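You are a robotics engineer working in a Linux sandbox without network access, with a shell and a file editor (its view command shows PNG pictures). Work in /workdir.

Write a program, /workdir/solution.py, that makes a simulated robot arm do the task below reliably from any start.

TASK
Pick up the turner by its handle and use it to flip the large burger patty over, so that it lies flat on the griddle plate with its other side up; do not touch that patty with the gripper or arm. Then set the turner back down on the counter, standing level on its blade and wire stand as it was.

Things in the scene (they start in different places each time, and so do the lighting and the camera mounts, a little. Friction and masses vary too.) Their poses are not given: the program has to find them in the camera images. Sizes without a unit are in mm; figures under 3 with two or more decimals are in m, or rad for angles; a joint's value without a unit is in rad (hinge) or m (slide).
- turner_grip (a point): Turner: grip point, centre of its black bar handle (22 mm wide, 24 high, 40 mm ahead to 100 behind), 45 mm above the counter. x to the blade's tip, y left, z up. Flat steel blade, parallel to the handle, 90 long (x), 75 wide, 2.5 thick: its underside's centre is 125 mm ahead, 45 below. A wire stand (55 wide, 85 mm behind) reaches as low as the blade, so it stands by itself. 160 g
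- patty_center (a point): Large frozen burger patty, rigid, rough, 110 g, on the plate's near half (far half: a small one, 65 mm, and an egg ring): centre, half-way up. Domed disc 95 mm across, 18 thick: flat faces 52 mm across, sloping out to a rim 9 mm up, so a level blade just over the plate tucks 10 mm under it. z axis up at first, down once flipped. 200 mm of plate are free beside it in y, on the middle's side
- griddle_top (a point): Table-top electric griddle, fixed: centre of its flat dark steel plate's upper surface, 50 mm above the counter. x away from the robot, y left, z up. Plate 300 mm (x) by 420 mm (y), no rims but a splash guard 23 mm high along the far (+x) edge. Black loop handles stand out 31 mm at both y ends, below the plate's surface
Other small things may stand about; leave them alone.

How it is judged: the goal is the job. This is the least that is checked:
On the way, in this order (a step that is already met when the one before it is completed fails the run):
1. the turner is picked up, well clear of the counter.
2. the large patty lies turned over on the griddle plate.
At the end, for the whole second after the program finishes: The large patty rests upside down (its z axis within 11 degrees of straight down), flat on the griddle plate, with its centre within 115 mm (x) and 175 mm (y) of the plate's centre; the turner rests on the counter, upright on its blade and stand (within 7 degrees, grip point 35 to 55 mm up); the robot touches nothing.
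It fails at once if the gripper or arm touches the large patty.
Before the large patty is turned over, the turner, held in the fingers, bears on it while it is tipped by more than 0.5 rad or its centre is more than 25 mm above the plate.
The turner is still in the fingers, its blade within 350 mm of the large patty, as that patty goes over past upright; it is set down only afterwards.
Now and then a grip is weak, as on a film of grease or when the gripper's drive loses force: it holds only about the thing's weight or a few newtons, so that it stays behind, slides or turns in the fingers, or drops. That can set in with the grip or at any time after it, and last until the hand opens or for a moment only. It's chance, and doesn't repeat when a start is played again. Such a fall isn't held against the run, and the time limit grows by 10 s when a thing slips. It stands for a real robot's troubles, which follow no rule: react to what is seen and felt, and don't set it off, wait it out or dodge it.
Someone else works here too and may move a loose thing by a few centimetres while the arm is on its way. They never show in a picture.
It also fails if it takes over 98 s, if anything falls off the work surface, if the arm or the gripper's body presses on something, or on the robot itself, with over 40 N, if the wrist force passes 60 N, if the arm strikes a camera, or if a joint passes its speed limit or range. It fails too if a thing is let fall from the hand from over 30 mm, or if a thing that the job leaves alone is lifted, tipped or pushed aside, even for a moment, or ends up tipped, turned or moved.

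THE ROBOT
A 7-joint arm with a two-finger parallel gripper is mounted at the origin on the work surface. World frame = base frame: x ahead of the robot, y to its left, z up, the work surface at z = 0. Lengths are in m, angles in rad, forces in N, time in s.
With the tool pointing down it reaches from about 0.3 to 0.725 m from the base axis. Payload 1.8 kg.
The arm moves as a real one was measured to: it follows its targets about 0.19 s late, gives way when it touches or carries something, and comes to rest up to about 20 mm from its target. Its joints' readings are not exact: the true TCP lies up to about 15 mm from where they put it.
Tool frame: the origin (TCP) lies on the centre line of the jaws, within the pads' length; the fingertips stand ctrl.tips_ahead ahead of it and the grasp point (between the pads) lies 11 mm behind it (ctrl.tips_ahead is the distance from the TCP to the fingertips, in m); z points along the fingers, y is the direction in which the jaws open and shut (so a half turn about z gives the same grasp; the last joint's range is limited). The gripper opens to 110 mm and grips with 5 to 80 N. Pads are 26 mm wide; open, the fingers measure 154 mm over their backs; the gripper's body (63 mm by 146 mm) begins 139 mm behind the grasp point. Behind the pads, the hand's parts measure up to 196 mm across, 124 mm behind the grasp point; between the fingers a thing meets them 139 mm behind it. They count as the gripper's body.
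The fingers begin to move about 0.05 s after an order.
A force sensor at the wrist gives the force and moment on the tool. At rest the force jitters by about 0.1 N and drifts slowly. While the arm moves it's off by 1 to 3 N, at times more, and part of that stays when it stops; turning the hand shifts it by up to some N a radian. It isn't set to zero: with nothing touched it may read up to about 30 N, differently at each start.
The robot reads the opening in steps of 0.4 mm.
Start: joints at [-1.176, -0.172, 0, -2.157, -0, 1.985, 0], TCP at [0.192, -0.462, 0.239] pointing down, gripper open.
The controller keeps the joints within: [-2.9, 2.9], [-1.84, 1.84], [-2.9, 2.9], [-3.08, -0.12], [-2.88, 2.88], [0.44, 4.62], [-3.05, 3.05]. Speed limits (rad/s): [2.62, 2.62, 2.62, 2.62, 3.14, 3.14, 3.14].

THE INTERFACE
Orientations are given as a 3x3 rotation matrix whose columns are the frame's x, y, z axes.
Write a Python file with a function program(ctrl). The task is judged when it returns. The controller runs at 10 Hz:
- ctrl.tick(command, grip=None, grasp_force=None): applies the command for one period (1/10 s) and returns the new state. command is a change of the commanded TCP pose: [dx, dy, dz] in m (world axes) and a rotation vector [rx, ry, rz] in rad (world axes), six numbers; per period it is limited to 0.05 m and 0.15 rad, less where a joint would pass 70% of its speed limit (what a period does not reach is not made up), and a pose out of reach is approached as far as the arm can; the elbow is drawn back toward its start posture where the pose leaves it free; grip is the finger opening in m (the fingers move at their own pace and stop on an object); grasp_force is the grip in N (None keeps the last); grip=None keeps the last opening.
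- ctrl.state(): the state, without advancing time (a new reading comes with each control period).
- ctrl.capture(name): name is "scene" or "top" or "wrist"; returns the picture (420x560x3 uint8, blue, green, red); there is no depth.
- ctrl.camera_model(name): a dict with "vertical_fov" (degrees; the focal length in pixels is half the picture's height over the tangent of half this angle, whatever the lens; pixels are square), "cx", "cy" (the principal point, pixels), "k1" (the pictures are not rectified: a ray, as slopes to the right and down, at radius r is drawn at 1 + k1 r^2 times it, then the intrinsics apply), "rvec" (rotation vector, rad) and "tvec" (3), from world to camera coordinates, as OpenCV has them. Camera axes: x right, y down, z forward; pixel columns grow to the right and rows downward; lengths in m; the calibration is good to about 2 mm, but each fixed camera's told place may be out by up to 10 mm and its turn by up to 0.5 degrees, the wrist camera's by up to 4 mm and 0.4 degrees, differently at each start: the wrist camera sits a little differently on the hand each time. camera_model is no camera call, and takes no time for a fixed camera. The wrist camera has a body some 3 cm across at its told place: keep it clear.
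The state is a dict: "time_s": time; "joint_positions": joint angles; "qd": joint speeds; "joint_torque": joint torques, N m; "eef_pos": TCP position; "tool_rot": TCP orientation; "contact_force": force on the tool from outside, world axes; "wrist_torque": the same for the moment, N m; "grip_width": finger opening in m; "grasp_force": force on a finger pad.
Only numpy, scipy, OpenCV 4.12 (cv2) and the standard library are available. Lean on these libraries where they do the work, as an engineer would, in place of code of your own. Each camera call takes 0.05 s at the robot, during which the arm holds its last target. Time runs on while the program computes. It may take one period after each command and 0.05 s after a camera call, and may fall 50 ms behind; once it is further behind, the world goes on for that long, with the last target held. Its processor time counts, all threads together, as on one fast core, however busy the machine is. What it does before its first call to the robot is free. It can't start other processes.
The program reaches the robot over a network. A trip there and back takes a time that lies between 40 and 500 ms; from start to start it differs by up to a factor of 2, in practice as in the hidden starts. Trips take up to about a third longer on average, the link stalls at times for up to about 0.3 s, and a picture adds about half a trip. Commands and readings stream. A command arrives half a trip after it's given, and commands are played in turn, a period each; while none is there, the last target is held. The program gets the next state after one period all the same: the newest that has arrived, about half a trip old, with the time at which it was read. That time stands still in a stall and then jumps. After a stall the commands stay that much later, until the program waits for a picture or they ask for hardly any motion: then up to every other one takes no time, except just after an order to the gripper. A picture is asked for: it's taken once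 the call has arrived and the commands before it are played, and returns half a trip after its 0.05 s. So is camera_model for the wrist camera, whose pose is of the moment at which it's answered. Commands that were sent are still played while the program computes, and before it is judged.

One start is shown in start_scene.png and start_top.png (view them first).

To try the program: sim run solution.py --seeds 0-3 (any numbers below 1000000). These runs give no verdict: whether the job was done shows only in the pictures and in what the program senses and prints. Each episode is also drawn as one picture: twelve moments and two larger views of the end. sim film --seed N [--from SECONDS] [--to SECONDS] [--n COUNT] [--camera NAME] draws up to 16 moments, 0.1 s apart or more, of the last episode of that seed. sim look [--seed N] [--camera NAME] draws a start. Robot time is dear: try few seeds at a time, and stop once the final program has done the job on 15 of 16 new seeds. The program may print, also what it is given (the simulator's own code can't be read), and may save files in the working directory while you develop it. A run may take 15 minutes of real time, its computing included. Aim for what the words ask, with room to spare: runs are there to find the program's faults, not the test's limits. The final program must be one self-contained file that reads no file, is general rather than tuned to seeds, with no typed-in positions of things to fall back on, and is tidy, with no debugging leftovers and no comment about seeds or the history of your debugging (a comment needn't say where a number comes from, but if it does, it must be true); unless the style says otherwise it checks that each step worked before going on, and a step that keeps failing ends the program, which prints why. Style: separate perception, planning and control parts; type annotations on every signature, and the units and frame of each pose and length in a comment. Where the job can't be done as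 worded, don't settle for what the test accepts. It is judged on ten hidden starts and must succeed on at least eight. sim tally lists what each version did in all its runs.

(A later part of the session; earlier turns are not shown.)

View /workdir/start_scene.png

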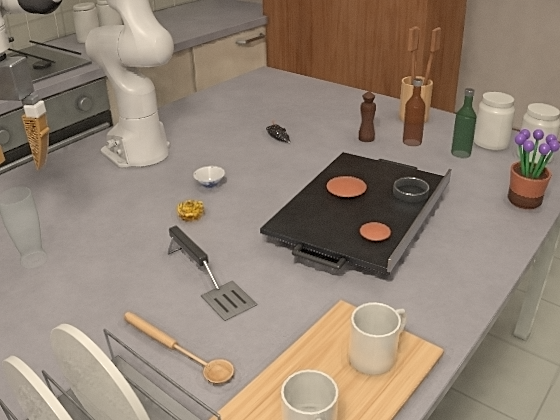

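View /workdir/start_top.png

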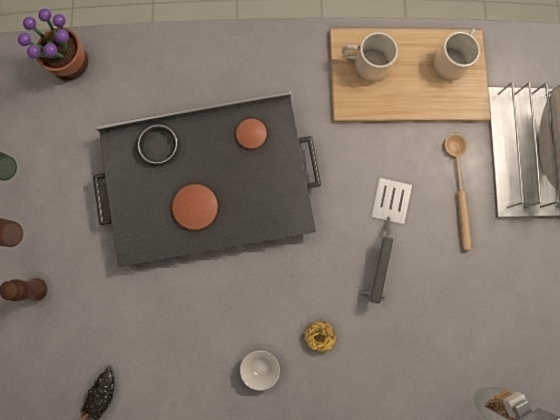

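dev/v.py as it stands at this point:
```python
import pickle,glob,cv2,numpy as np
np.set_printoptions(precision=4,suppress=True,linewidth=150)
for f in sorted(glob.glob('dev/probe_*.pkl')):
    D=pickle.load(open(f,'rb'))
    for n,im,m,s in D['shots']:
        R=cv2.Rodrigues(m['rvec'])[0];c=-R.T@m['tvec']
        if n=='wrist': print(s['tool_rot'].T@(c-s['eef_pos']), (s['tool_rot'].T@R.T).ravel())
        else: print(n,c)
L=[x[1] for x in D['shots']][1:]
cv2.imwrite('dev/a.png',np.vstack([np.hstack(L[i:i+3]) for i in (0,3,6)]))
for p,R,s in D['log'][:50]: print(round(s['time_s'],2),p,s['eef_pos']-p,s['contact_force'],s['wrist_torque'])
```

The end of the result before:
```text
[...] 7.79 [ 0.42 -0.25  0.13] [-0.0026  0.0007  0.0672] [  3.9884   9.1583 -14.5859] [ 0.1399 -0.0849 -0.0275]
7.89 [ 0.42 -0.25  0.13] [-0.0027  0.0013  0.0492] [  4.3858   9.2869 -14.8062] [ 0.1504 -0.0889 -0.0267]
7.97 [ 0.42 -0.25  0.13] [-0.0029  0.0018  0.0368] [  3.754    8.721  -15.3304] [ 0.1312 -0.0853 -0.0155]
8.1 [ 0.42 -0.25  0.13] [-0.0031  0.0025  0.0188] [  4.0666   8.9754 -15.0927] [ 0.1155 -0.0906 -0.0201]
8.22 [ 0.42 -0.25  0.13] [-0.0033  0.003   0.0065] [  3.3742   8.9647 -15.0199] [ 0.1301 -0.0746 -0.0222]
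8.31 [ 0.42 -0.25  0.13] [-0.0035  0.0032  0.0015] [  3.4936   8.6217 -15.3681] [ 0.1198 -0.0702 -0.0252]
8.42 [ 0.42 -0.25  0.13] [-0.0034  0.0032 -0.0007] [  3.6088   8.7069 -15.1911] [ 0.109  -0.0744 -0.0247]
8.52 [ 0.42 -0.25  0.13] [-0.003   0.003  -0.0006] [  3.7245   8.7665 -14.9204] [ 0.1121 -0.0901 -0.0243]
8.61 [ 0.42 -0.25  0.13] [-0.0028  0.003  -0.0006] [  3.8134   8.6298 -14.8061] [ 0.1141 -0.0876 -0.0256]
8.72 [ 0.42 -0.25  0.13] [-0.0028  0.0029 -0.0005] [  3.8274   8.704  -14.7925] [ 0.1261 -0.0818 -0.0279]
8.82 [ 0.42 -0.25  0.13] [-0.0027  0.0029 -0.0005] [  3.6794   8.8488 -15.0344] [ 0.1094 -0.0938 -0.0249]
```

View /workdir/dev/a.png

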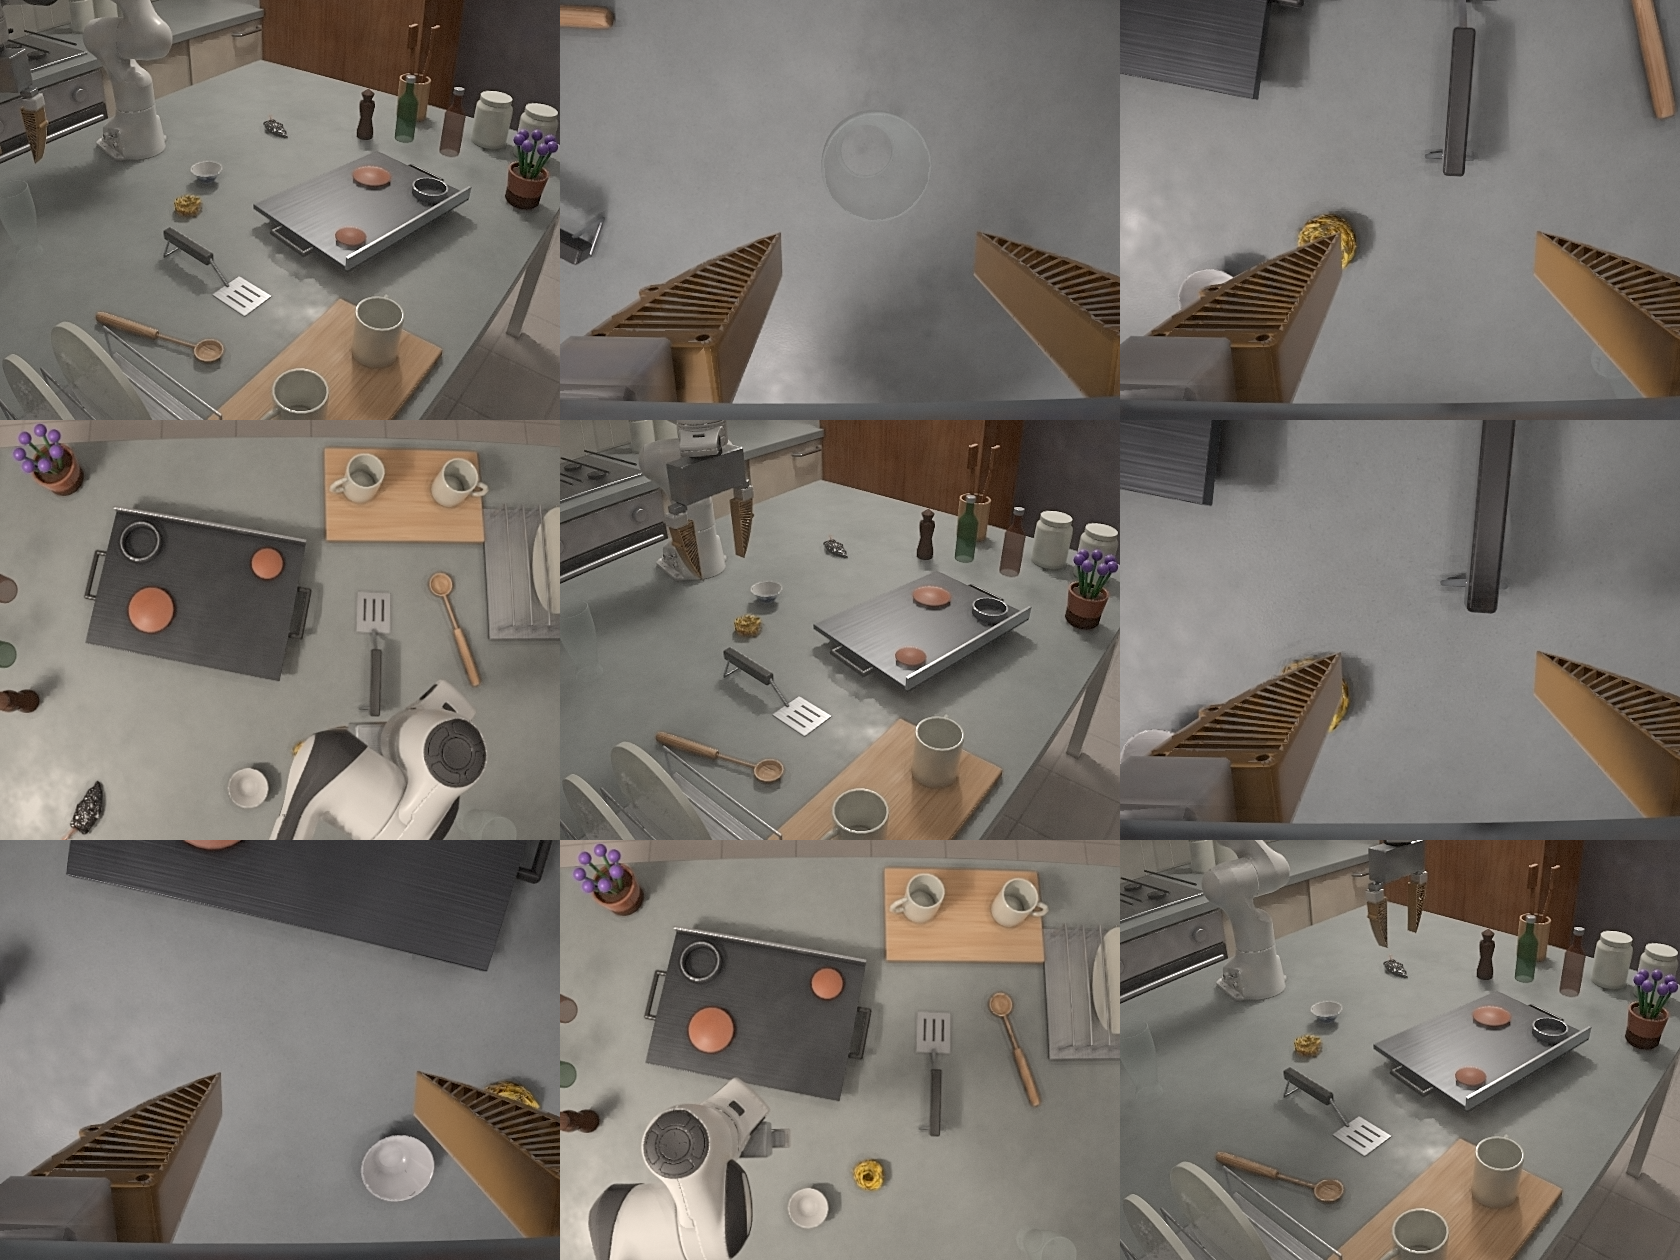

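```bash
cd /workdir; cat > dev/grab.py <<'E'
import pickle, time
def program(ctrl):
    D={n:(ctrl.capture(n),ctrl.camera_model(n)) for n in('top','scene','wrist')}
    D['s']=ctrl.state()
    pickle.dump(D,open(f'/workdir/dev/start_{time.time_ns()}.pkl','wb'))
E
sim run dev/grab.py --seeds 2-13 | grep ran
cat > dev/v.py <<'E'
import pickle,glob,cv2,numpy as np
S=[pickle.load(open(f,'rb')) for f in sorted(glob.glob('dev/start_*.pkl'))]
def proj(m,P):
    f=210/np.tan(np.radians(m['vertical_fov'])/2)
    K=np.array([[f,0,m['cx']],[0,f,m['cy']],[0,0,1]])
    return cv2.projectPoints(P.reshape(-1,3),m['rvec'],m['tvec'],K,np.array([m['k1'],0,0,0]))[0].reshape(*P.shape[:-1],2).astype(np.float32)
X,Y=np.meshgrid(np.arange(.8,.4,-.001),np.arange(-.12,-.42,-.001),indexing='ij')
P=np.stack([X,Y,X*0+.0025],-1)
rows=[np.hstack([cv2.remap(D[n][0],proj(D[n][1],P),None,cv2.INTER_CUBIC) for D in S[k:k+6]]) for k in (0,6) for n in('top','scene')]
cv2.imwrite('dev/a.png',np.vstack(rows))
cv2.imwrite('dev/b.png',np.vstack([np.hstack([D['wrist'][0][200:300,180:460] for D in S[k:k+4]]) for k in(0,4,8)]))
E
python3 dev/v.py
```

View /workdir/dev/a.png

View /workdir/dev/b.png

```text
seed 2: ran (3.08 s)
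seed 3: ran (3.52 s)
seed 4: ran (4.08 s)
seed 5: ran (3.34 s)
seed 6: ran (3.28 s)
seed 7: ran (3.35 s)
seed 8: ran (3.93 s)
seed 9: ran (2.83 s)
seed 10: ran (3.78 s)
seed 11: ran (3.11 s)
seed 12: ran (3.58 s)
seed 13: ran (3.24 s)
```

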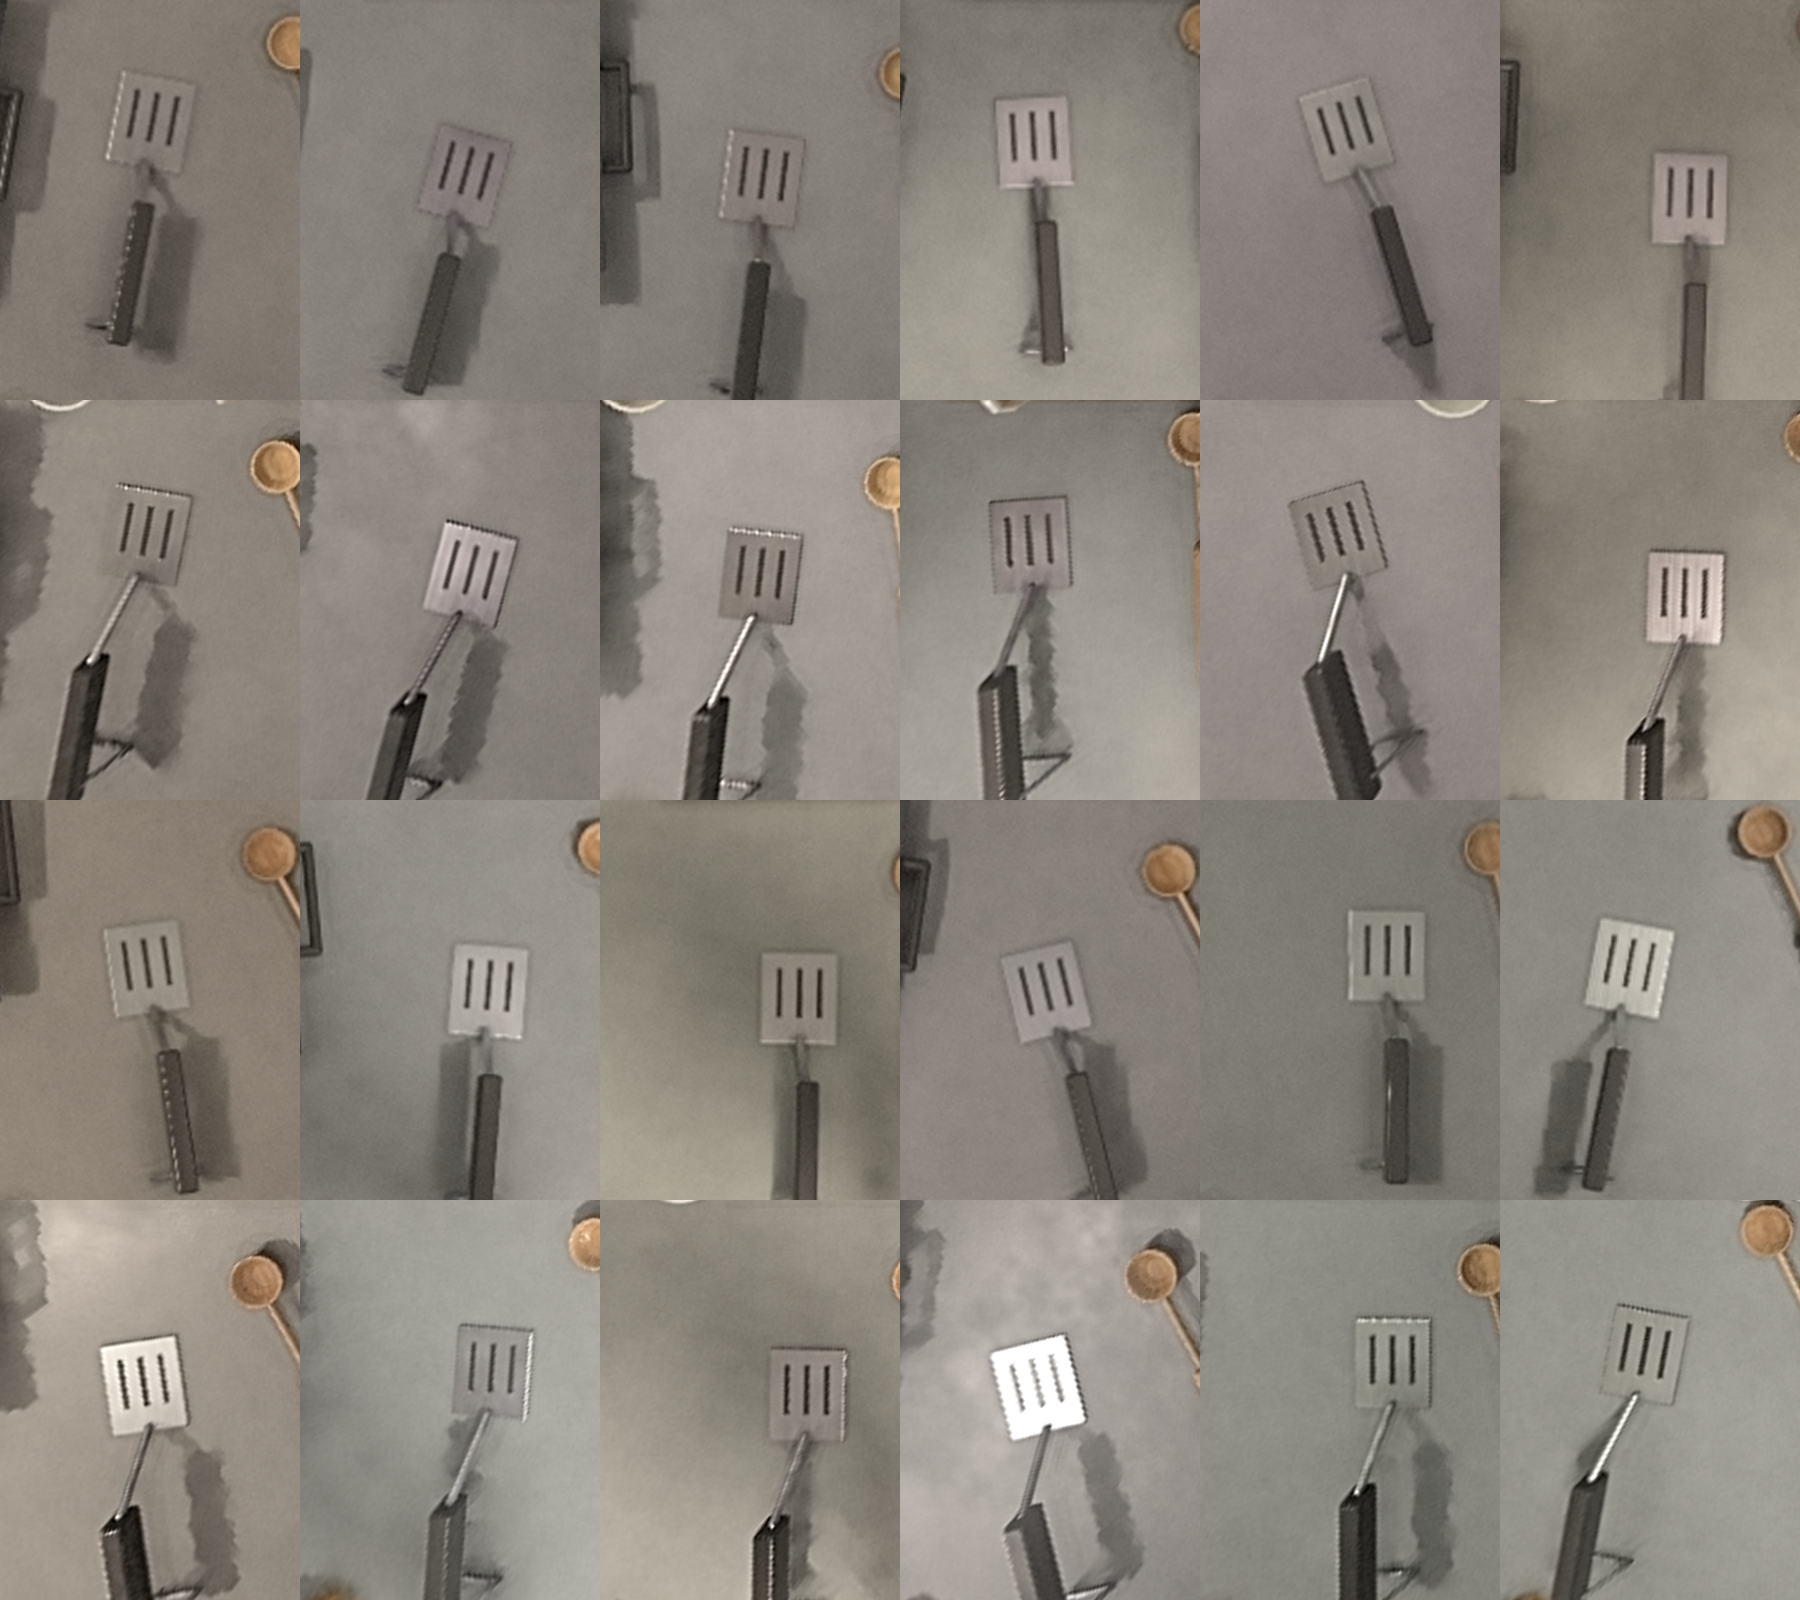

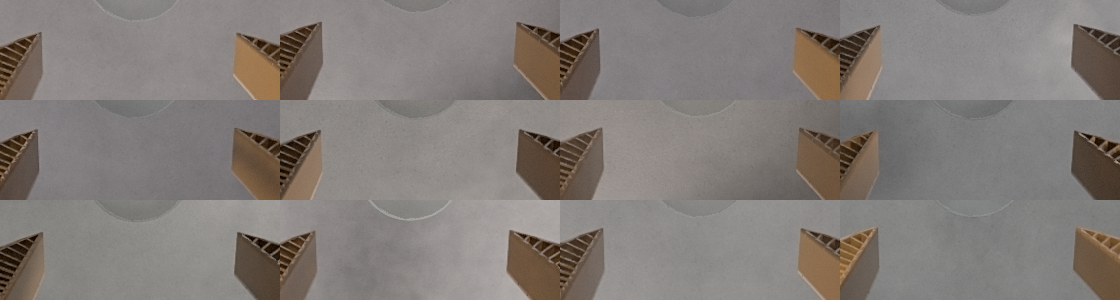

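```bash
cd /workdir; cat > dev/p1.py <<'E'
"""Flip the large patty with the turner, then stand the turner back on the counter.

The blade's side edge is tucked under the patty's rim and led along an arc, so that the patty
rolls over its opposite rim onto the free part of the plate.

Lengths are in m, angles in rad, forces in N, times in s. A pose is a 4x4 matrix that takes
points from the frame it names to the world frame, unless a comment gives another frame.
Turner frame: origin at the grip point, x to the blade's tip, y left, z up.
Plate frame: origin at the centre of the plate's surface, x away from the robot, y left, z up.
"""
from __future__ import annotations

from dataclasses import dataclass
from typing import Any, Callable, Iterable, Sequence

import cv2
import numpy as np
from scipy.optimize import least_squares
from scipy.spatial.transform import Rotation

Array = np.ndarray
Vector = Sequence[float] | Array

# Turner (m, turner frame). The slots' sizes were measured in the camera pictures.
HANDLE_MIN = np.array([-0.100, -0.011, -0.012])
HANDLE_MAX = np.array([0.040, 0.011, 0.012])
GRIP_HEIGHT = 0.045  # grip point above the blade's underside
BLADE_X, BLADE_HALF_LENGTH, BLADE_HALF_WIDTH, BLADE_THICKNESS = 0.125, 0.045, 0.0375, 0.0025
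BLADE_TOP = BLADE_THICKNESS - GRIP_HEIGHT
SLOT_X, SLOT_HALF_LENGTH, SLOT_HALF_WIDTH, SLOT_YS = 0.130, 0.025, 0.003, (-0.020, 0.0, 0.020)
STAND_X, STAND_HALF_WIDTH = -0.085, 0.0275

# Patty and plate (m).
PATTY_RADIUS, PATTY_FLAT_RADIUS, PATTY_HALF_HEIGHT = 0.0475, 0.026, 0.009
PLATE_HEIGHT, PLATE_HALF_X, PLATE_HALF_Y = 0.050, 0.150, 0.210


class StepFailed(Exception):
    """A step did not work; the message says why."""


# --------------------------------------------------------------------------------------------
# Geometry
# --------------------------------------------------------------------------------------------

def pose(position: Vector = (0, 0, 0), rotvec: Vector = (0, 0, 0)) -> Array:
    """Pose from a position (m) and a rotation vector (rad), both in the parent frame."""
    result = np.eye(4)
    result[:3, :3] = cv2.Rodrigues(np.array(rotvec, float))[0]
    result[:3, 3] = position
    return result


def apply(frame: Array, points: Vector) -> Array:
    """Points (..., 3; m) given in `frame`, expressed in its parent frame."""
    return np.asarray(points, float) @ frame[:3, :3].T + frame[:3, 3]


def difference(goal: Array, start: Array) -> Array:
    """Shift (m) and rotation vector (rad) from `start` to `goal`, in their parent's axes."""
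    turn = Rotation.from_matrix(goal[:3, :3] @ start[:3, :3].T).as_rotvec()
    return np.r_[goal[:3, 3] - start[:3, 3], turn]


def displaced(start: Array, step: Vector) -> Array:
    """`start` after a shift (m) and, if given, a turn on the spot (rad) in its parent's axes."""
    result = start.copy()
    result[:3, 3] += step[:3]
    if len(step) == 6:
        result[:3, :3] = pose(rotvec=step[3:])[:3, :3] @ start[:3, :3]
    return result


def heading(frame: Array) -> float:
    """Direction of the frame's x axis about the world's z axis (rad)."""
    return float(np.arctan2(frame[1, 0], frame[0, 0]))


# --------------------------------------------------------------------------------------------
# Perception
# --------------------------------------------------------------------------------------------

@dataclass
class View:
    """A picture with the camera that took it."""

    image: Array  # blue, green, red
    model: dict[str, Any]  # lens data, as from ctrl.camera_model
    camera: Array  # camera pose (m, world frame)

    def __post_init__(self) -> None:
        self.focal = self.image.shape[0] / 2 / np.tan(np.radians(self.model["vertical_fov"]) / 2)
        self.centre = np.array([self.model["cx"], self.model["cy"]])
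        colour = self.image.astype(np.float32)
        self.brightness = np.log(colour.mean(axis=2) + 20)
        self.redness = (colour[..., 2] - colour[..., 1]) / (colour[..., 2] + colour[..., 1] + 20)

    def project(self, points: Array) -> Array:
        """Pixels of points (..., 3; m, world frame)."""
        local = (points - self.camera[:3, 3]) @ self.camera[:3, :3]
        slopes = np.clip(local[..., :2] / np.maximum(local[..., 2:], 1e-3), -1, 1)
        bend = 1 + self.model["k1"] * (slopes ** 2).sum(axis=-1, keepdims=True)
        return slopes * bend * self.focal + self.centre

    def back_project(self, pixels: Array, height: float) -> Array:
        """Points (m, world frame) at which the pixels' rays meet the level plane z = height."""
        matrix = np.array([[self.focal, 0, self.centre[0]], [0, self.focal, self.centre[1]], [0, 0, 1]])
        slopes = cv2.undistortPoints(np.asarray(pixels, float).reshape(-1, 1, 2), matrix,
                                     np.array([self.model["k1"], 0, 0, 0]))[:, 0]
        rays = np.c_[slopes, np.ones(len(slopes))] @ self.camera[:3, :3].T
        return self.camera[:3, 3] + rays * ((height - self.camera[2, 3]) / rays[:, 2:])

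    def contains(self, pixels: Array, margin: float) -> Array:
        """Which pixels lie at least `margin` pixels inside the picture."""
        size = np.array(self.image.shape[1::-1])
        return np.all((pixels >= margin) & (pixels <= size - 1 - margin), axis=-1)

    def rectify(self, plane: Array, reach: Vector, cell: float) -> Array:
        """Brightness on a pose's xy plane, within +-reach (m) of its origin; rows run along x."""
        xs, ys = (cell * np.arange(-round(r / cell), round(r / cell) + 1) for r in reach)
        grid = np.stack(np.broadcast_arrays(xs[:, None], ys[None, :], 0.0), axis=-1)
        return sample(self.brightness, self.project(apply(plane, grid)))


def sample(channel: Array, pixels: Array) -> Array:
    """Interpolated values of a one-channel picture at pixels (rows, columns, 2)."""
    return cv2.remap(channel, pixels.astype(np.float32), None, cv2.INTER_LINEAR,
                     borderMode=cv2.BORDER_REPLICATE)


def camera_pose(model: dict[str, Any]) -> Array:
    """Camera pose (m, world frame) from a camera model."""
    return np.linalg.inv(pose(model["tvec"], model["rvec"]))


@dataclass
class Outline:
    """Points along a thing's edges (m, in its own frame)."""

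    points: Array
    along: Array  # unit direction of the edge
    outward: Array  # a direction that leaves the thing
    polarity: Array  # +1: the picture's value rises outward; -1: it falls; 0: either


def straight_edges(edges: Iterable[tuple[Vector, Vector, Vector, int]], spacing: float) -> Outline:
    """Outline from (start, end, outward, polarity) edges, with a point every `spacing` m."""
    rows = []
    for start, end, outward, polarity in edges:
        span = np.subtract(end, start)
        length = np.linalg.norm(span)
        count = max(1, round(length / spacing))
        rows += [np.r_[start + span * (i + 0.5) / count, span / length, outward, polarity]
                 for i in range(count)]
    table = np.array(rows)
    return Outline(table[:, :3], table[:, 3:6], table[:, 6:9], table[:, 9])


def rectangle_edges(centre: Vector, half_x: float, half_y: float,
                    polarity: int) -> list[tuple[Vector, Vector, Vector, int]]:
    """The four edges of a level rectangle (m, in the frame of its centre's coordinates)."""
    x, y = np.array([half_x, 0, 0]), np.array([0, half_y, 0])
    return [(centre + out - side, centre + out + side, out / np.linalg.norm(out), polarity)
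            for out, side in ((x, y), (-x, y), (y, x), (-y, x))]


def turner_outline(eye: Array) -> Outline:
    """Slots, blade and handle silhouette as seen from `eye` (m, turner frame)."""
    edges = rectangle_edges((BLADE_X, 0, BLADE_TOP), BLADE_HALF_LENGTH, BLADE_HALF_WIDTH, 0)
    for y in SLOT_YS:
        edges += rectangle_edges((SLOT_X, y, BLADE_TOP), SLOT_HALF_LENGTH, SLOT_HALF_WIDTH, 1)
    bounds = {-1: HANDLE_MIN, 1: HANDLE_MAX}
    for a, b in ((0, 1), (0, 2), (1, 2)):
        for sign_a, sign_b in ((-1, -1), (-1, 1), (1, -1), (1, 1)):
            start, end, outward = HANDLE_MIN.copy(), HANDLE_MAX.copy(), np.zeros(3)
            for axis, sign in ((a, sign_a), (b, sign_b)):
                start[axis] = end[axis] = bounds[sign][axis]
                outward[axis] = sign
            if (eye - start)[a] * sign_a * (eye - start)[b] * sign_b < 0:
                edges.append((start, end, outward, 1))
    return straight_edges(edges, 0.005)


def find_edges(view: View, channel: Array, frame: Array, outline: Outline, reach: float,
               least_slope: float) -> tuple[Array, Array, Array, Array]:
    """Search across an outline, placed at the pose `frame`, within `reach` pixels for steps.

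    Returns per outline point: the step's pixel, the edge's normal in the picture, whether a
    step of `least_slope` per pixel was found, and whether the point lies in the picture.
    """
    pixels = view.project(apply(frame, outline.points))
    along = view.project(apply(frame, outline.points + 1e-3 * outline.along)) - pixels
    outward = view.project(apply(frame, outline.points + 1e-3 * outline.outward)) - pixels
    normals = along[:, ::-1] * (1, -1) / (np.linalg.norm(along, axis=1, keepdims=True) + 1e-9)
    normals *= np.sign((normals * outward).sum(axis=1, keepdims=True))
    offsets = np.arange(-reach - 1.5, reach + 1.6, 0.5)
    profiles = sample(channel, pixels[:, None] + offsets[:, None] * normals[:, None])
    slopes = (profiles[:, 4:] - profiles[:, :-4]) / 2
    polarity = outline.polarity[:, None]
    slopes = np.where(polarity == 0, np.abs(slopes), slopes * polarity)
    best = slopes[:, 1:-1].argmax(axis=1) + 1
    before, peak, after = (slopes[np.arange(len(best)), best + k] for k in (-1, 0, 1))
    shift = offsets[best + 2] + 0.25 * (after - before) / np.maximum(2 * peak - before - after, 1e-6)
    inside = view.contains(pixels, reach + 2)
    found = inside & (peak > least_slope) & (peak >= before) & (peak >= after)
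    return pixels + shift[:, None] * normals, normals, found, inside


def fit_outline(view: View, channel: Array, guess: Array, outline: Outline, leeway: Vector,
                reaches: Vector, least_slope: float) -> tuple[Array, float]:
    """Pose (m, world frame) that lays an outline on the picture's edges, and the share that fits.

    `leeway` is how far the guess may be out, along (m) and about (rad) its own axes.
    """
    def placed(change: Array) -> Array:
        return guess @ pose(*np.split(change * leeway, 2))

    change = np.zeros(6)
    for reach in reaches:
        pixels, normals, found, inside = find_edges(view, channel, placed(change), outline, reach, least_slope)

        def gaps(trial: Array) -> Array:
            drawn = view.project(apply(placed(trial), outline.points[found]))
            return ((drawn - pixels[found]) * normals[found]).sum(axis=1)

        def residuals(trial: Array) -> Array:
            return np.r_[np.arcsinh(gaps(trial) * 4 / reach), trial]

        change = least_squares(residuals, change, method="lm", ftol=1e-3, max_nfev=70).x
    return placed(change), float((np.abs(gaps(change)) < 1).sum() / max(inside.sum(), 20))


def match_slots(view: View, guess: Array, reach: float, turns: Vector, cell: float) -> tuple[Array, float]:
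    """Turner pose (m, world frame) at which the blade's slots match best, and their correlation.

    The blade is sought in the plane of the guess, within `reach` m and the `turns` (rad).
    """
    half = round(0.036 / cell)
    xs, ys = np.mgrid[-half:half + 1, -half:half + 1] * cell
    plane = guess @ pose((SLOT_X, 0, BLADE_TOP))
    picture = view.rectify(plane, (reach + half * cell,) * 2, cell)
    picture = np.minimum(picture - cv2.morphologyEx(picture, cv2.MORPH_CLOSE, np.ones((half // 3 | 1,) * 2)), 0)
    picture[::2, ::2] -= 0.05  # a faint texture keeps blank areas from correlating
    best, best_score = guess, -1.0
    for turn in turns:
        u, v = xs * np.cos(turn) + ys * np.sin(turn), ys * np.cos(turn) - xs * np.sin(turn)
        across = np.abs(v[..., None] - SLOT_YS).min(axis=-1)
        depth = np.minimum(SLOT_HALF_WIDTH - across, SLOT_HALF_LENGTH - np.abs(u))
        template = -np.clip(0.5 + depth / cell / 1.5, 0, 1).astype(np.float32)
        scores = cv2.matchTemplate(picture, template, cv2.TM_CCOEFF_NORMED)
        _, score, _, (column, row) = cv2.minMaxLoc(scores)
        if score > best_score:
            shift = (np.array([row, column]) - (len(scores) - 1) / 2) * cell
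            best = plane @ pose((*shift, 0), (0, 0, turn)) @ pose((-SLOT_X, 0, -BLADE_TOP))
            best_score = score
    return best, best_score


def fit_turner(view: View, guess: Array, leeway: Vector) -> tuple[Array, float]:
    """Turner pose (m, world frame) refined on its edges, and the share of them that fits."""
    outline = turner_outline(apply(np.linalg.inv(guess), view.camera[:3, 3]))
    return fit_outline(view, view.brightness, guess, outline, leeway, (5, 3, 2, 2), 0.03)


def find_patty(view: View, height: float, free_height: bool = False) -> Array | None:
    """Centre (m, world frame) of the large patty lying flat with its centre near z = height."""
    angles = np.linspace(0, 2 * np.pi, 72, endpoint=False)
    radial = np.c_[np.cos(angles), np.sin(angles), 0 * angles]
    rim = Outline(PATTY_RADIUS * radial, np.cross((0, 0, 1), radial), radial, -np.ones(len(angles)))
    mask = cv2.morphologyEx((view.redness > 0.13).astype(np.uint8), cv2.MORPH_OPEN, np.ones((5, 5)))
    best, best_share = None, 0.6
    for contour in cv2.findContours(mask, cv2.RETR_EXTERNAL, cv2.CHAIN_APPROX_NONE)[0]:
        spread = view.back_project(contour, height)[:, :2].astype(np.float32)
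        centre, radius = cv2.minEnclosingCircle(spread)
        if not 0.85 < radius / PATTY_RADIUS < 1.15:
            continue
        leeway = (0.01, 0.01, 0.01 if free_height else 0, 0, 0, 0)
        fitted, share = fit_outline(view, view.redness, pose((*centre, height)), rim, leeway, (6, 3, 2), 0.02)
        if share > best_share:
            best, best_share = fitted[:3, 3], share
    return best


def find_plate(view: View, patty: Array) -> Array:
    """Pose (m, world frame) of the dark plate on which the patty (m, world frame) lies."""
    cell, rim = 0.005, 3
    half_x, half_y = round(PLATE_HALF_X / cell), round(PLATE_HALF_Y / cell)
    template = np.zeros((2 * (half_x + rim) + 1, 2 * (half_y + rim) + 1), np.float32)
    template[:] = 1
    template[rim:-rim, rim:-rim] = -1
    template[2 * rim:-2 * rim, 2 * rim:-2 * rim] = 0
    template -= np.abs(template) * template.sum() / np.abs(template).sum()
    best, best_score = np.eye(4), -np.inf
    for turn in np.arange(-0.6, 0.61, 0.04):
        plane = pose((patty[0], patty[1], PLATE_HEIGHT), (0, 0, turn))
        picture = view.rectify(plane, (2 * PLATE_HALF_X, 2 * PLATE_HALF_Y), cell)
        scores = cv2.matchTemplate(picture, template, cv2.TM_CCORR)
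        _, score, _, (column, row) = cv2.minMaxLoc(scores)
        if score > best_score:
            shift = (np.array([row, column]) - (np.array(scores.shape) - 1) / 2) * cell
            best, best_score = plane @ pose((*shift, 0)), score
    outline = straight_edges(rectangle_edges((0, 0, 0), PLATE_HALF_X, PLATE_HALF_Y, 1), 0.01)
    plate, share = fit_outline(view, view.brightness, best, outline, (0.01, 0.01, 0, 0, 0, 0.03), (4, 3), 0.03)
    if share < 0.15:
        raise StepFailed("the griddle plate was not found")
    return plate

E
cat > dev/t1.py <<'E'
import sys,pickle,glob,time; sys.path.insert(0,'dev')
from p1 import *
np.set_printoptions(precision=3,suppress=True,linewidth=150)
out=[]
for f in sorted(glob.glob('dev/start_*.pkl')):
    D=pickle.load(open(f,'rb')); im,m=D['top']; v=View(im,m,camera_pose(m)); t=time.process_time()
    p=find_patty(v,.059); pl=find_plate(v,p);t1=time.process_time()
    g=pose((0.45,0,.045)); T,sc=match_slots(v,g,.5,np.arange(-1.2,1.21,.15),.0025); t2=time.process_time()
    T,sh=fit_turner(v,T,(.01,.01,0,0,0,.1))
    print(p,pl[:2,3],round(heading(pl),2),apply(np.linalg.inv(pl),p)[:2],T[:2,3],round(heading(T),2),round(sc,2),round(sh,2),np.diff([t,t1,t2,time.process_time()]))
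    im=im.copy()
    for P in (apply(T,turner_outline(apply(np.linalg.inv(T),v.camera[:3,3])).points),apply(pl,straight_edges(rectangle_edges((0,0,0),.15,.21,1),.01).points),p[None]):
        for x in v.project(P): im[int(round(x[1])),int(round(x[0]))]=(0,255,0)
    out.append(im[60:330,60:460])
cv2.imwrite('dev/a.png',np.vstack([np.hstack(out[k:k+4]) for k in(0,4,8)]))
E
python3 --version; python3 dev/t1.py
```

View /workdir/dev/a.png

```text
Python 3.13.15
Traceback (most recent call last):
  File "/workdir/dev/t1.py", line 7, in <module>
    p=find_patty(v,.059); pl=find_plate(v,p);t1=time.process_time()
                             ~~~~~~~~~~^^^^^
  File "/workdir/dev/p1.py", line 295, in find_plate
    plane = pose((patty[0], patty[1], PLATE_HEIGHT), (0, 0, turn))
                  ~~~~~^^^
TypeError: 'NoneType' object is not subscriptable
```

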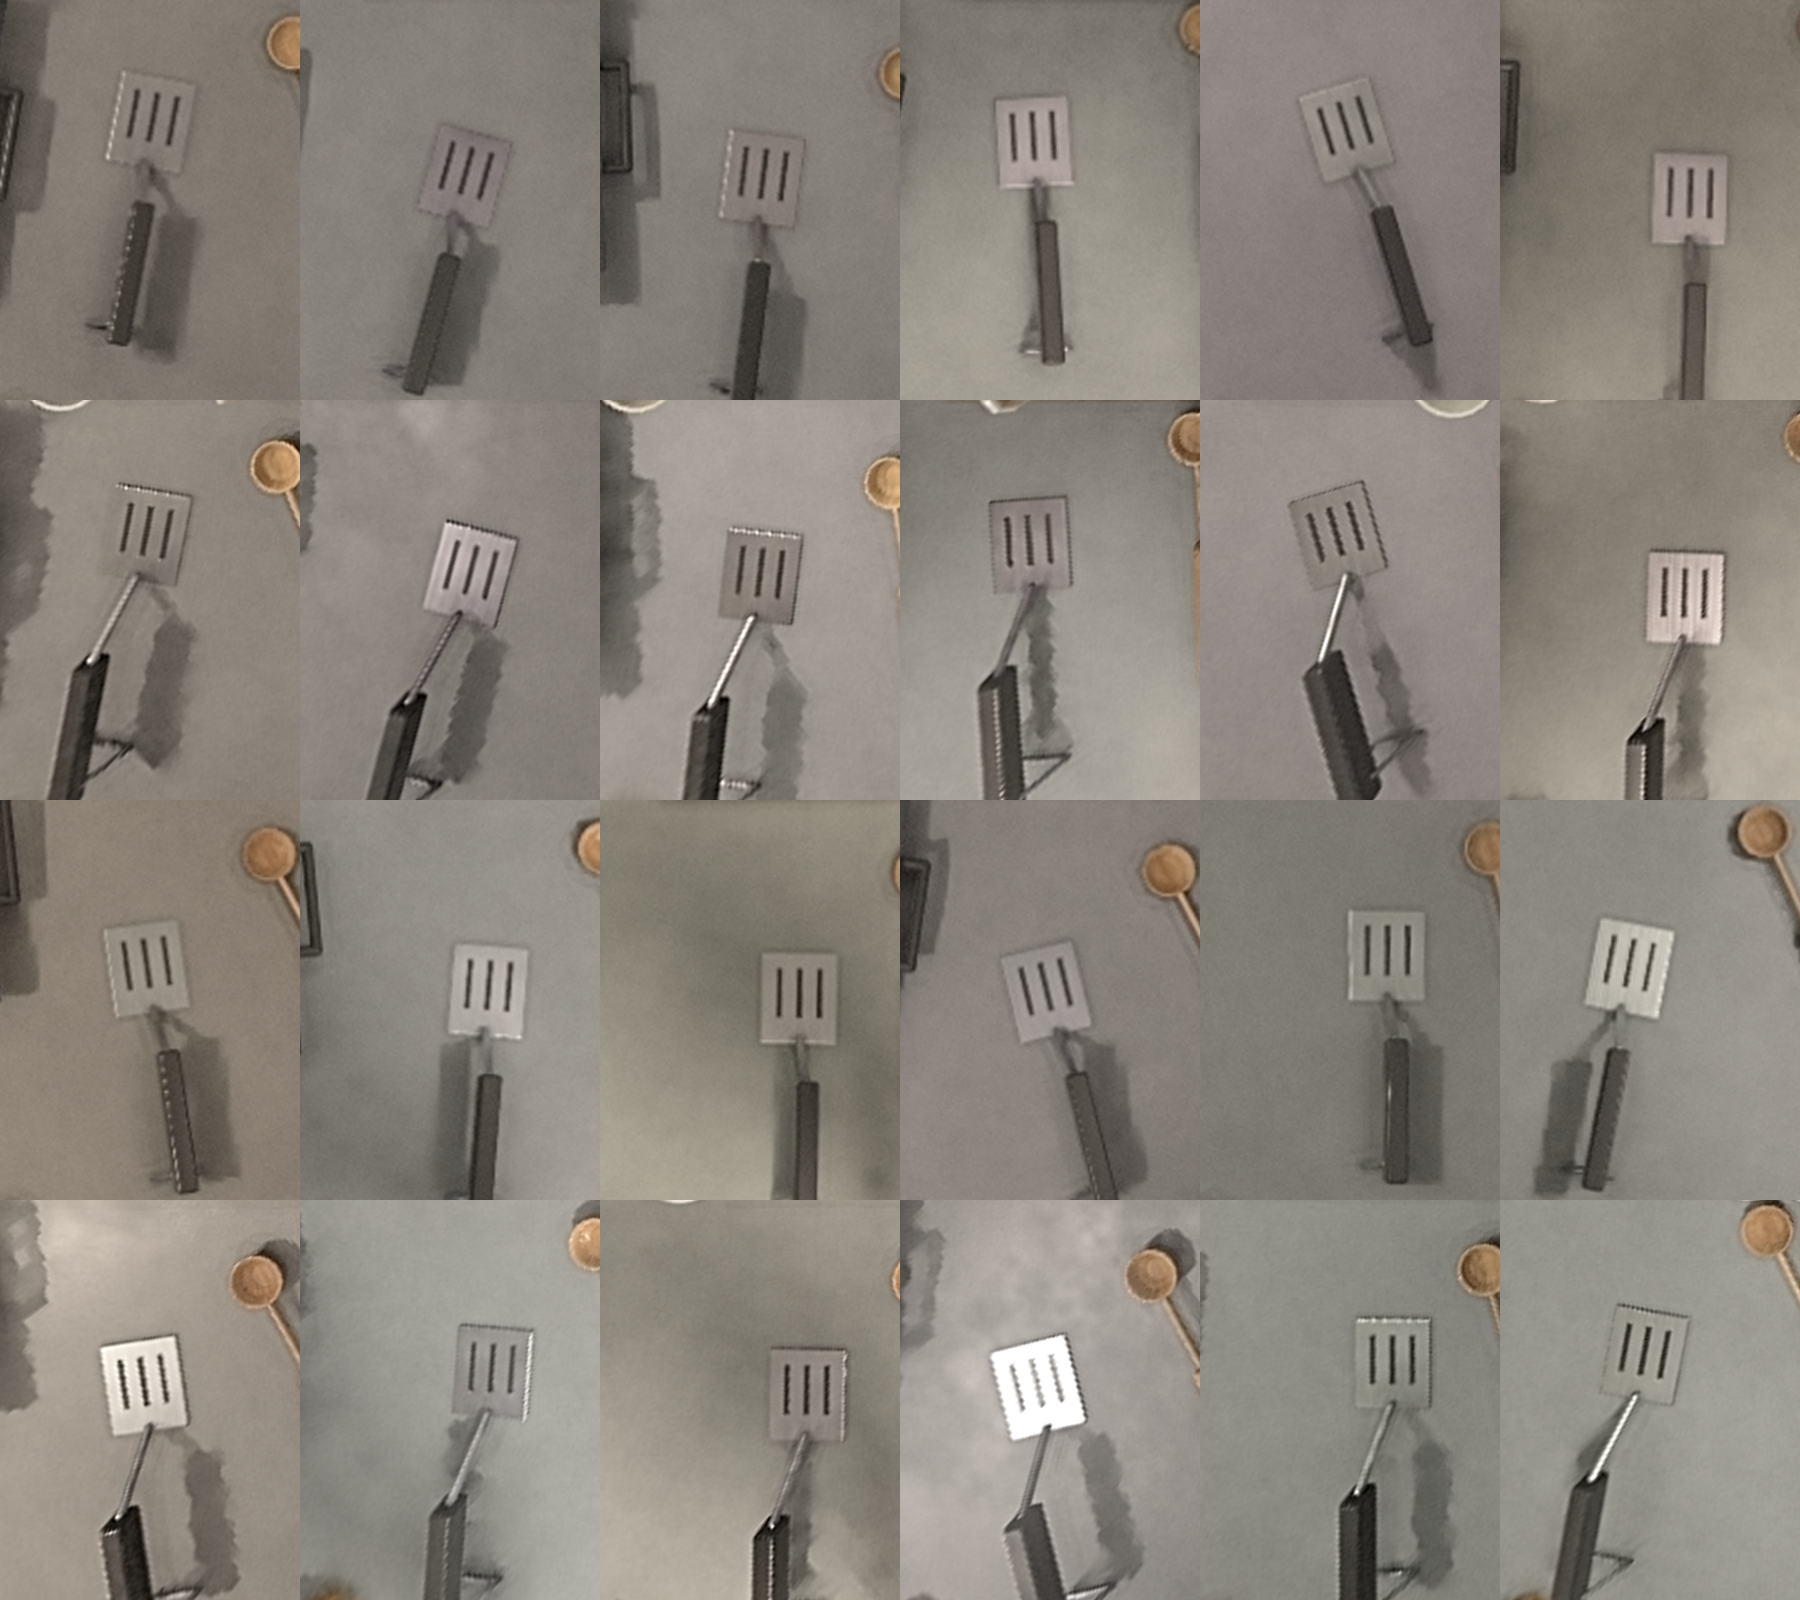

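```bash
cd /workdir; cat > dev/t0.py <<'E'
import sys,pickle,glob,time; sys.path.insert(0,'dev')
from p1 import *
np.set_printoptions(precision=2,suppress=True,linewidth=190)
for f in sorted(glob.glob('dev/start_*.pkl'))[:4]:
    D=pickle.load(open(f,'rb')); im,m=D['top']; v=View(im,m,camera_pose(m))
    mask = cv2.morphologyEx((v.redness > 0.13).astype(np.uint8), cv2.MORPH_OPEN, np.ones((5, 5)))
    for c in cv2.findContours(mask, cv2.RETR_EXTERNAL, cv2.CHAIN_APPROX_NONE)[0]:
        ce,r=cv2.minEnclosingCircle(v.back_project(c,.059)[:,:2].astype(np.float32))
        if .04<r<.06:
            x,y=c.mean(0)[0].astype(int);print(ce,r,x,y);print(v.redness[y,x+14:x+32],'\n',im[y,x+14:x+32].T)
E
python3 dev/t0.py
```

```text
(0.6365314722061157, 0.16045939922332764) 0.051621925085783005 169 203
[0.23 0.23 0.23 0.23 0.23 0.23 0.21 0.19 0.18 0.21 0.25 0.13 0.05 0.02 0.02 0.02 0.02 0.02] 
 [[ 79  77  77  75  77  75  84  91  77  41  15  27  48  68  68  75  72  71]
 [109 107 107 105 107 104 111 115  96  54  23  32  51  70  70  76  73  72]
 [179 178 178 175 176 172 175 172 142  88  45  45  58  74  73  80  76  75]]
(0.630127489566803, 0.1266641467809677) 0.05180063471198082 184 200
[0.22 0.22 0.22 0.22 0.23 0.22 0.21 0.18 0.17 0.22 0.29 0.11 0.05 0.02 0.02 0.02 0.01 0.02] 
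 [[ 80  78  75  79  75  76  83  89  74  33   6  29  47  59  57  62  58  63]
 [112 110 108 112 107 107 112 114  94  47  14  33  49  61  58  63  60  64]
 [181 179 176 180 175 173 175 169 138  79  34  44  55  64  61  66  62  67]]
(0.5976612567901611, 0.07677622139453888) 0.05144357681274414 218 208
[0.21 0.22 0.22 0.21 0.22 0.21 0.2  0.18 0.15 0.18 0.23 0.1  0.05 0.03 0.02 0.02 0.01 0.01] 
 [[ 71  69  67  71  66  68  72  77  83  41  13  33  48  53  59  58  61  70]
 [ 97  95  93  97  92  93  96  99 100  54  21  38  52  56  61  60  63  73]
 [155 153 150 153 148 148 149 147 140  83  40  49  58  60  64  63  65  75]]
(0.6427713632583618, 0.10594040155410767) 0.05103578045964241 204 197
[0.24 0.24 0.24 0.24 0.23 0.23 0.21 0.18 0.19 0.22 0.11 0.06 0.03 0.01 0.02 0.01 0.02 0.01] 
 [[ 60  58  59  60  63  59  65  67  44  18  32  43  43  52  45  51  49  50]
 [ 80  79  80  80  83  78  83  82  56  27  38  48  47  57  50  56  54  56]
 [136 135 136 136 138 131 131 123  87  48  50  55  51  59  52  58  56  57]]
(0.7521120309829712, 0.562805712223053) 0.0408109650015831 8 149
[0.13 0.12 0.11 0.11 0.1  0.1  0.1  0.1  0.09 0.09 0.07 0.04 0.03 0.02 0.02 0.02 0.01 0.01] 
 [[ 59  61  64  70  66  64  64  56  57  46  64 106 128 128 125 126 126 124]
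 [ 73  75  77  83  79  76  76  68  69  58  75 117 138 137 134 135 136 134]
 [ 98  98  99 105  99  96  95  86  85  72  88 127 146 144 139 140 140 138]]
```

```bash
cd /workdir; python3 - <<'E'
s=open('dev/p1.py').read()
s=s.replace("""        self.brightness = np.log(colour.mean(axis=2) + 20)
""","""        self.brightness = cv2.cvtColor(colour, cv2.COLOR_BGR2GRAY) / 255
        self.red = colour[..., 2] / 255
""")
s=s.replace("return sample(self.brightness, self.project(apply(plane, grid)))","return np.log(sample(self.brightness, self.project(apply(plane, grid))) + 0.08)").replace('"""Brightness on a pose','"""Log brightness on a pose')
s=s.replace("fit_outline(view, view.redness, pose((*centre, height)), rim, leeway, (6, 3, 2), 0.02)","fit_outline(view, view.red, pose((*centre, height)), rim, leeway, (6, 3, 2), 0.04)")
s=s.replace("(5, 3, 2, 2), 0.03","(5, 3, 2, 2), 0.015").replace("(4, 3), 0.03","(4, 3), 0.015").replace("< 1.15","< 1.2")
open('dev/p1.py','w').write(s)
E
python3 dev/t1.py
```

```text
[0.637 0.162 0.059] [0.681 0.063] -0.17 [-0.06  0.09] [ 0.555 -0.248] -0.19 0.94 0.89 [0.07  0.052 0.013]
[0.63  0.127 0.059] [0.705 0.142] -0.09 [-0.073 -0.022] [ 0.505 -0.252] -0.26 0.93 0.8 [0.069 0.048 0.013]
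[0.599 0.077 0.059] [0.671 0.093] 0.04 [-0.073 -0.013] [ 0.498 -0.267] -0.12 0.93 0.78 [0.068 0.048 0.012]
[0.643 0.106 0.059] [0.706 0.121] -0.18 [-0.06  -0.026] [ 0.534 -0.26 ] 0.06 0.92 0.76 [0.069 0.048 0.012]
[0.635 0.231 0.059] [0.694 0.149] -0.11 [-0.068  0.076] [ 0.552 -0.304] 0.3 0.96 0.73 [0.068 0.047 0.01 ]
[0.639 0.134 0.059] [0.688 0.104] -0.04 [-0.051  0.027] [ 0.477 -0.306] -0.03 0.95 0.84 [0.066 0.047 0.013]
[0.654 0.183 0.059] [0.72  0.106] 0.11 [-0.057  0.084] [ 0.508 -0.285] 0.14 0.89 0.96 [0.068 0.048 0.011]
[0.607 0.089 0.059] [0.674 0.105] 0.09 [-0.068 -0.01 ] [ 0.484 -0.298] -0.08 0.86 0.92 [0.073 0.047 0.013]
[0.598 0.089 0.059] [0.677 0.152] -0.06 [-0.075 -0.068] [ 0.477 -0.317] -0.01 0.88 0.77 [0.069 0.046 0.01 ]
[0.641 0.034 0.059] [0.713 0.096] -0.15 [-0.062 -0.072] [ 0.488 -0.297] 0.25 0.91 0.91 [0.072 0.049 0.012]
[0.653 0.252 0.059] [0.714 0.121] -0.09 [-0.072  0.125] [ 0.52  -0.307] 0.0 0.96 0.96 [0.077 0.049 0.01 ]
[0.606 0.116 0.059] [0.679 0.162] -0.13 [-0.065 -0.055] [ 0.51  -0.225] -0.19 0.88 0.9 [0.07  0.048 0.011]
```

View /workdir/dev/a.png

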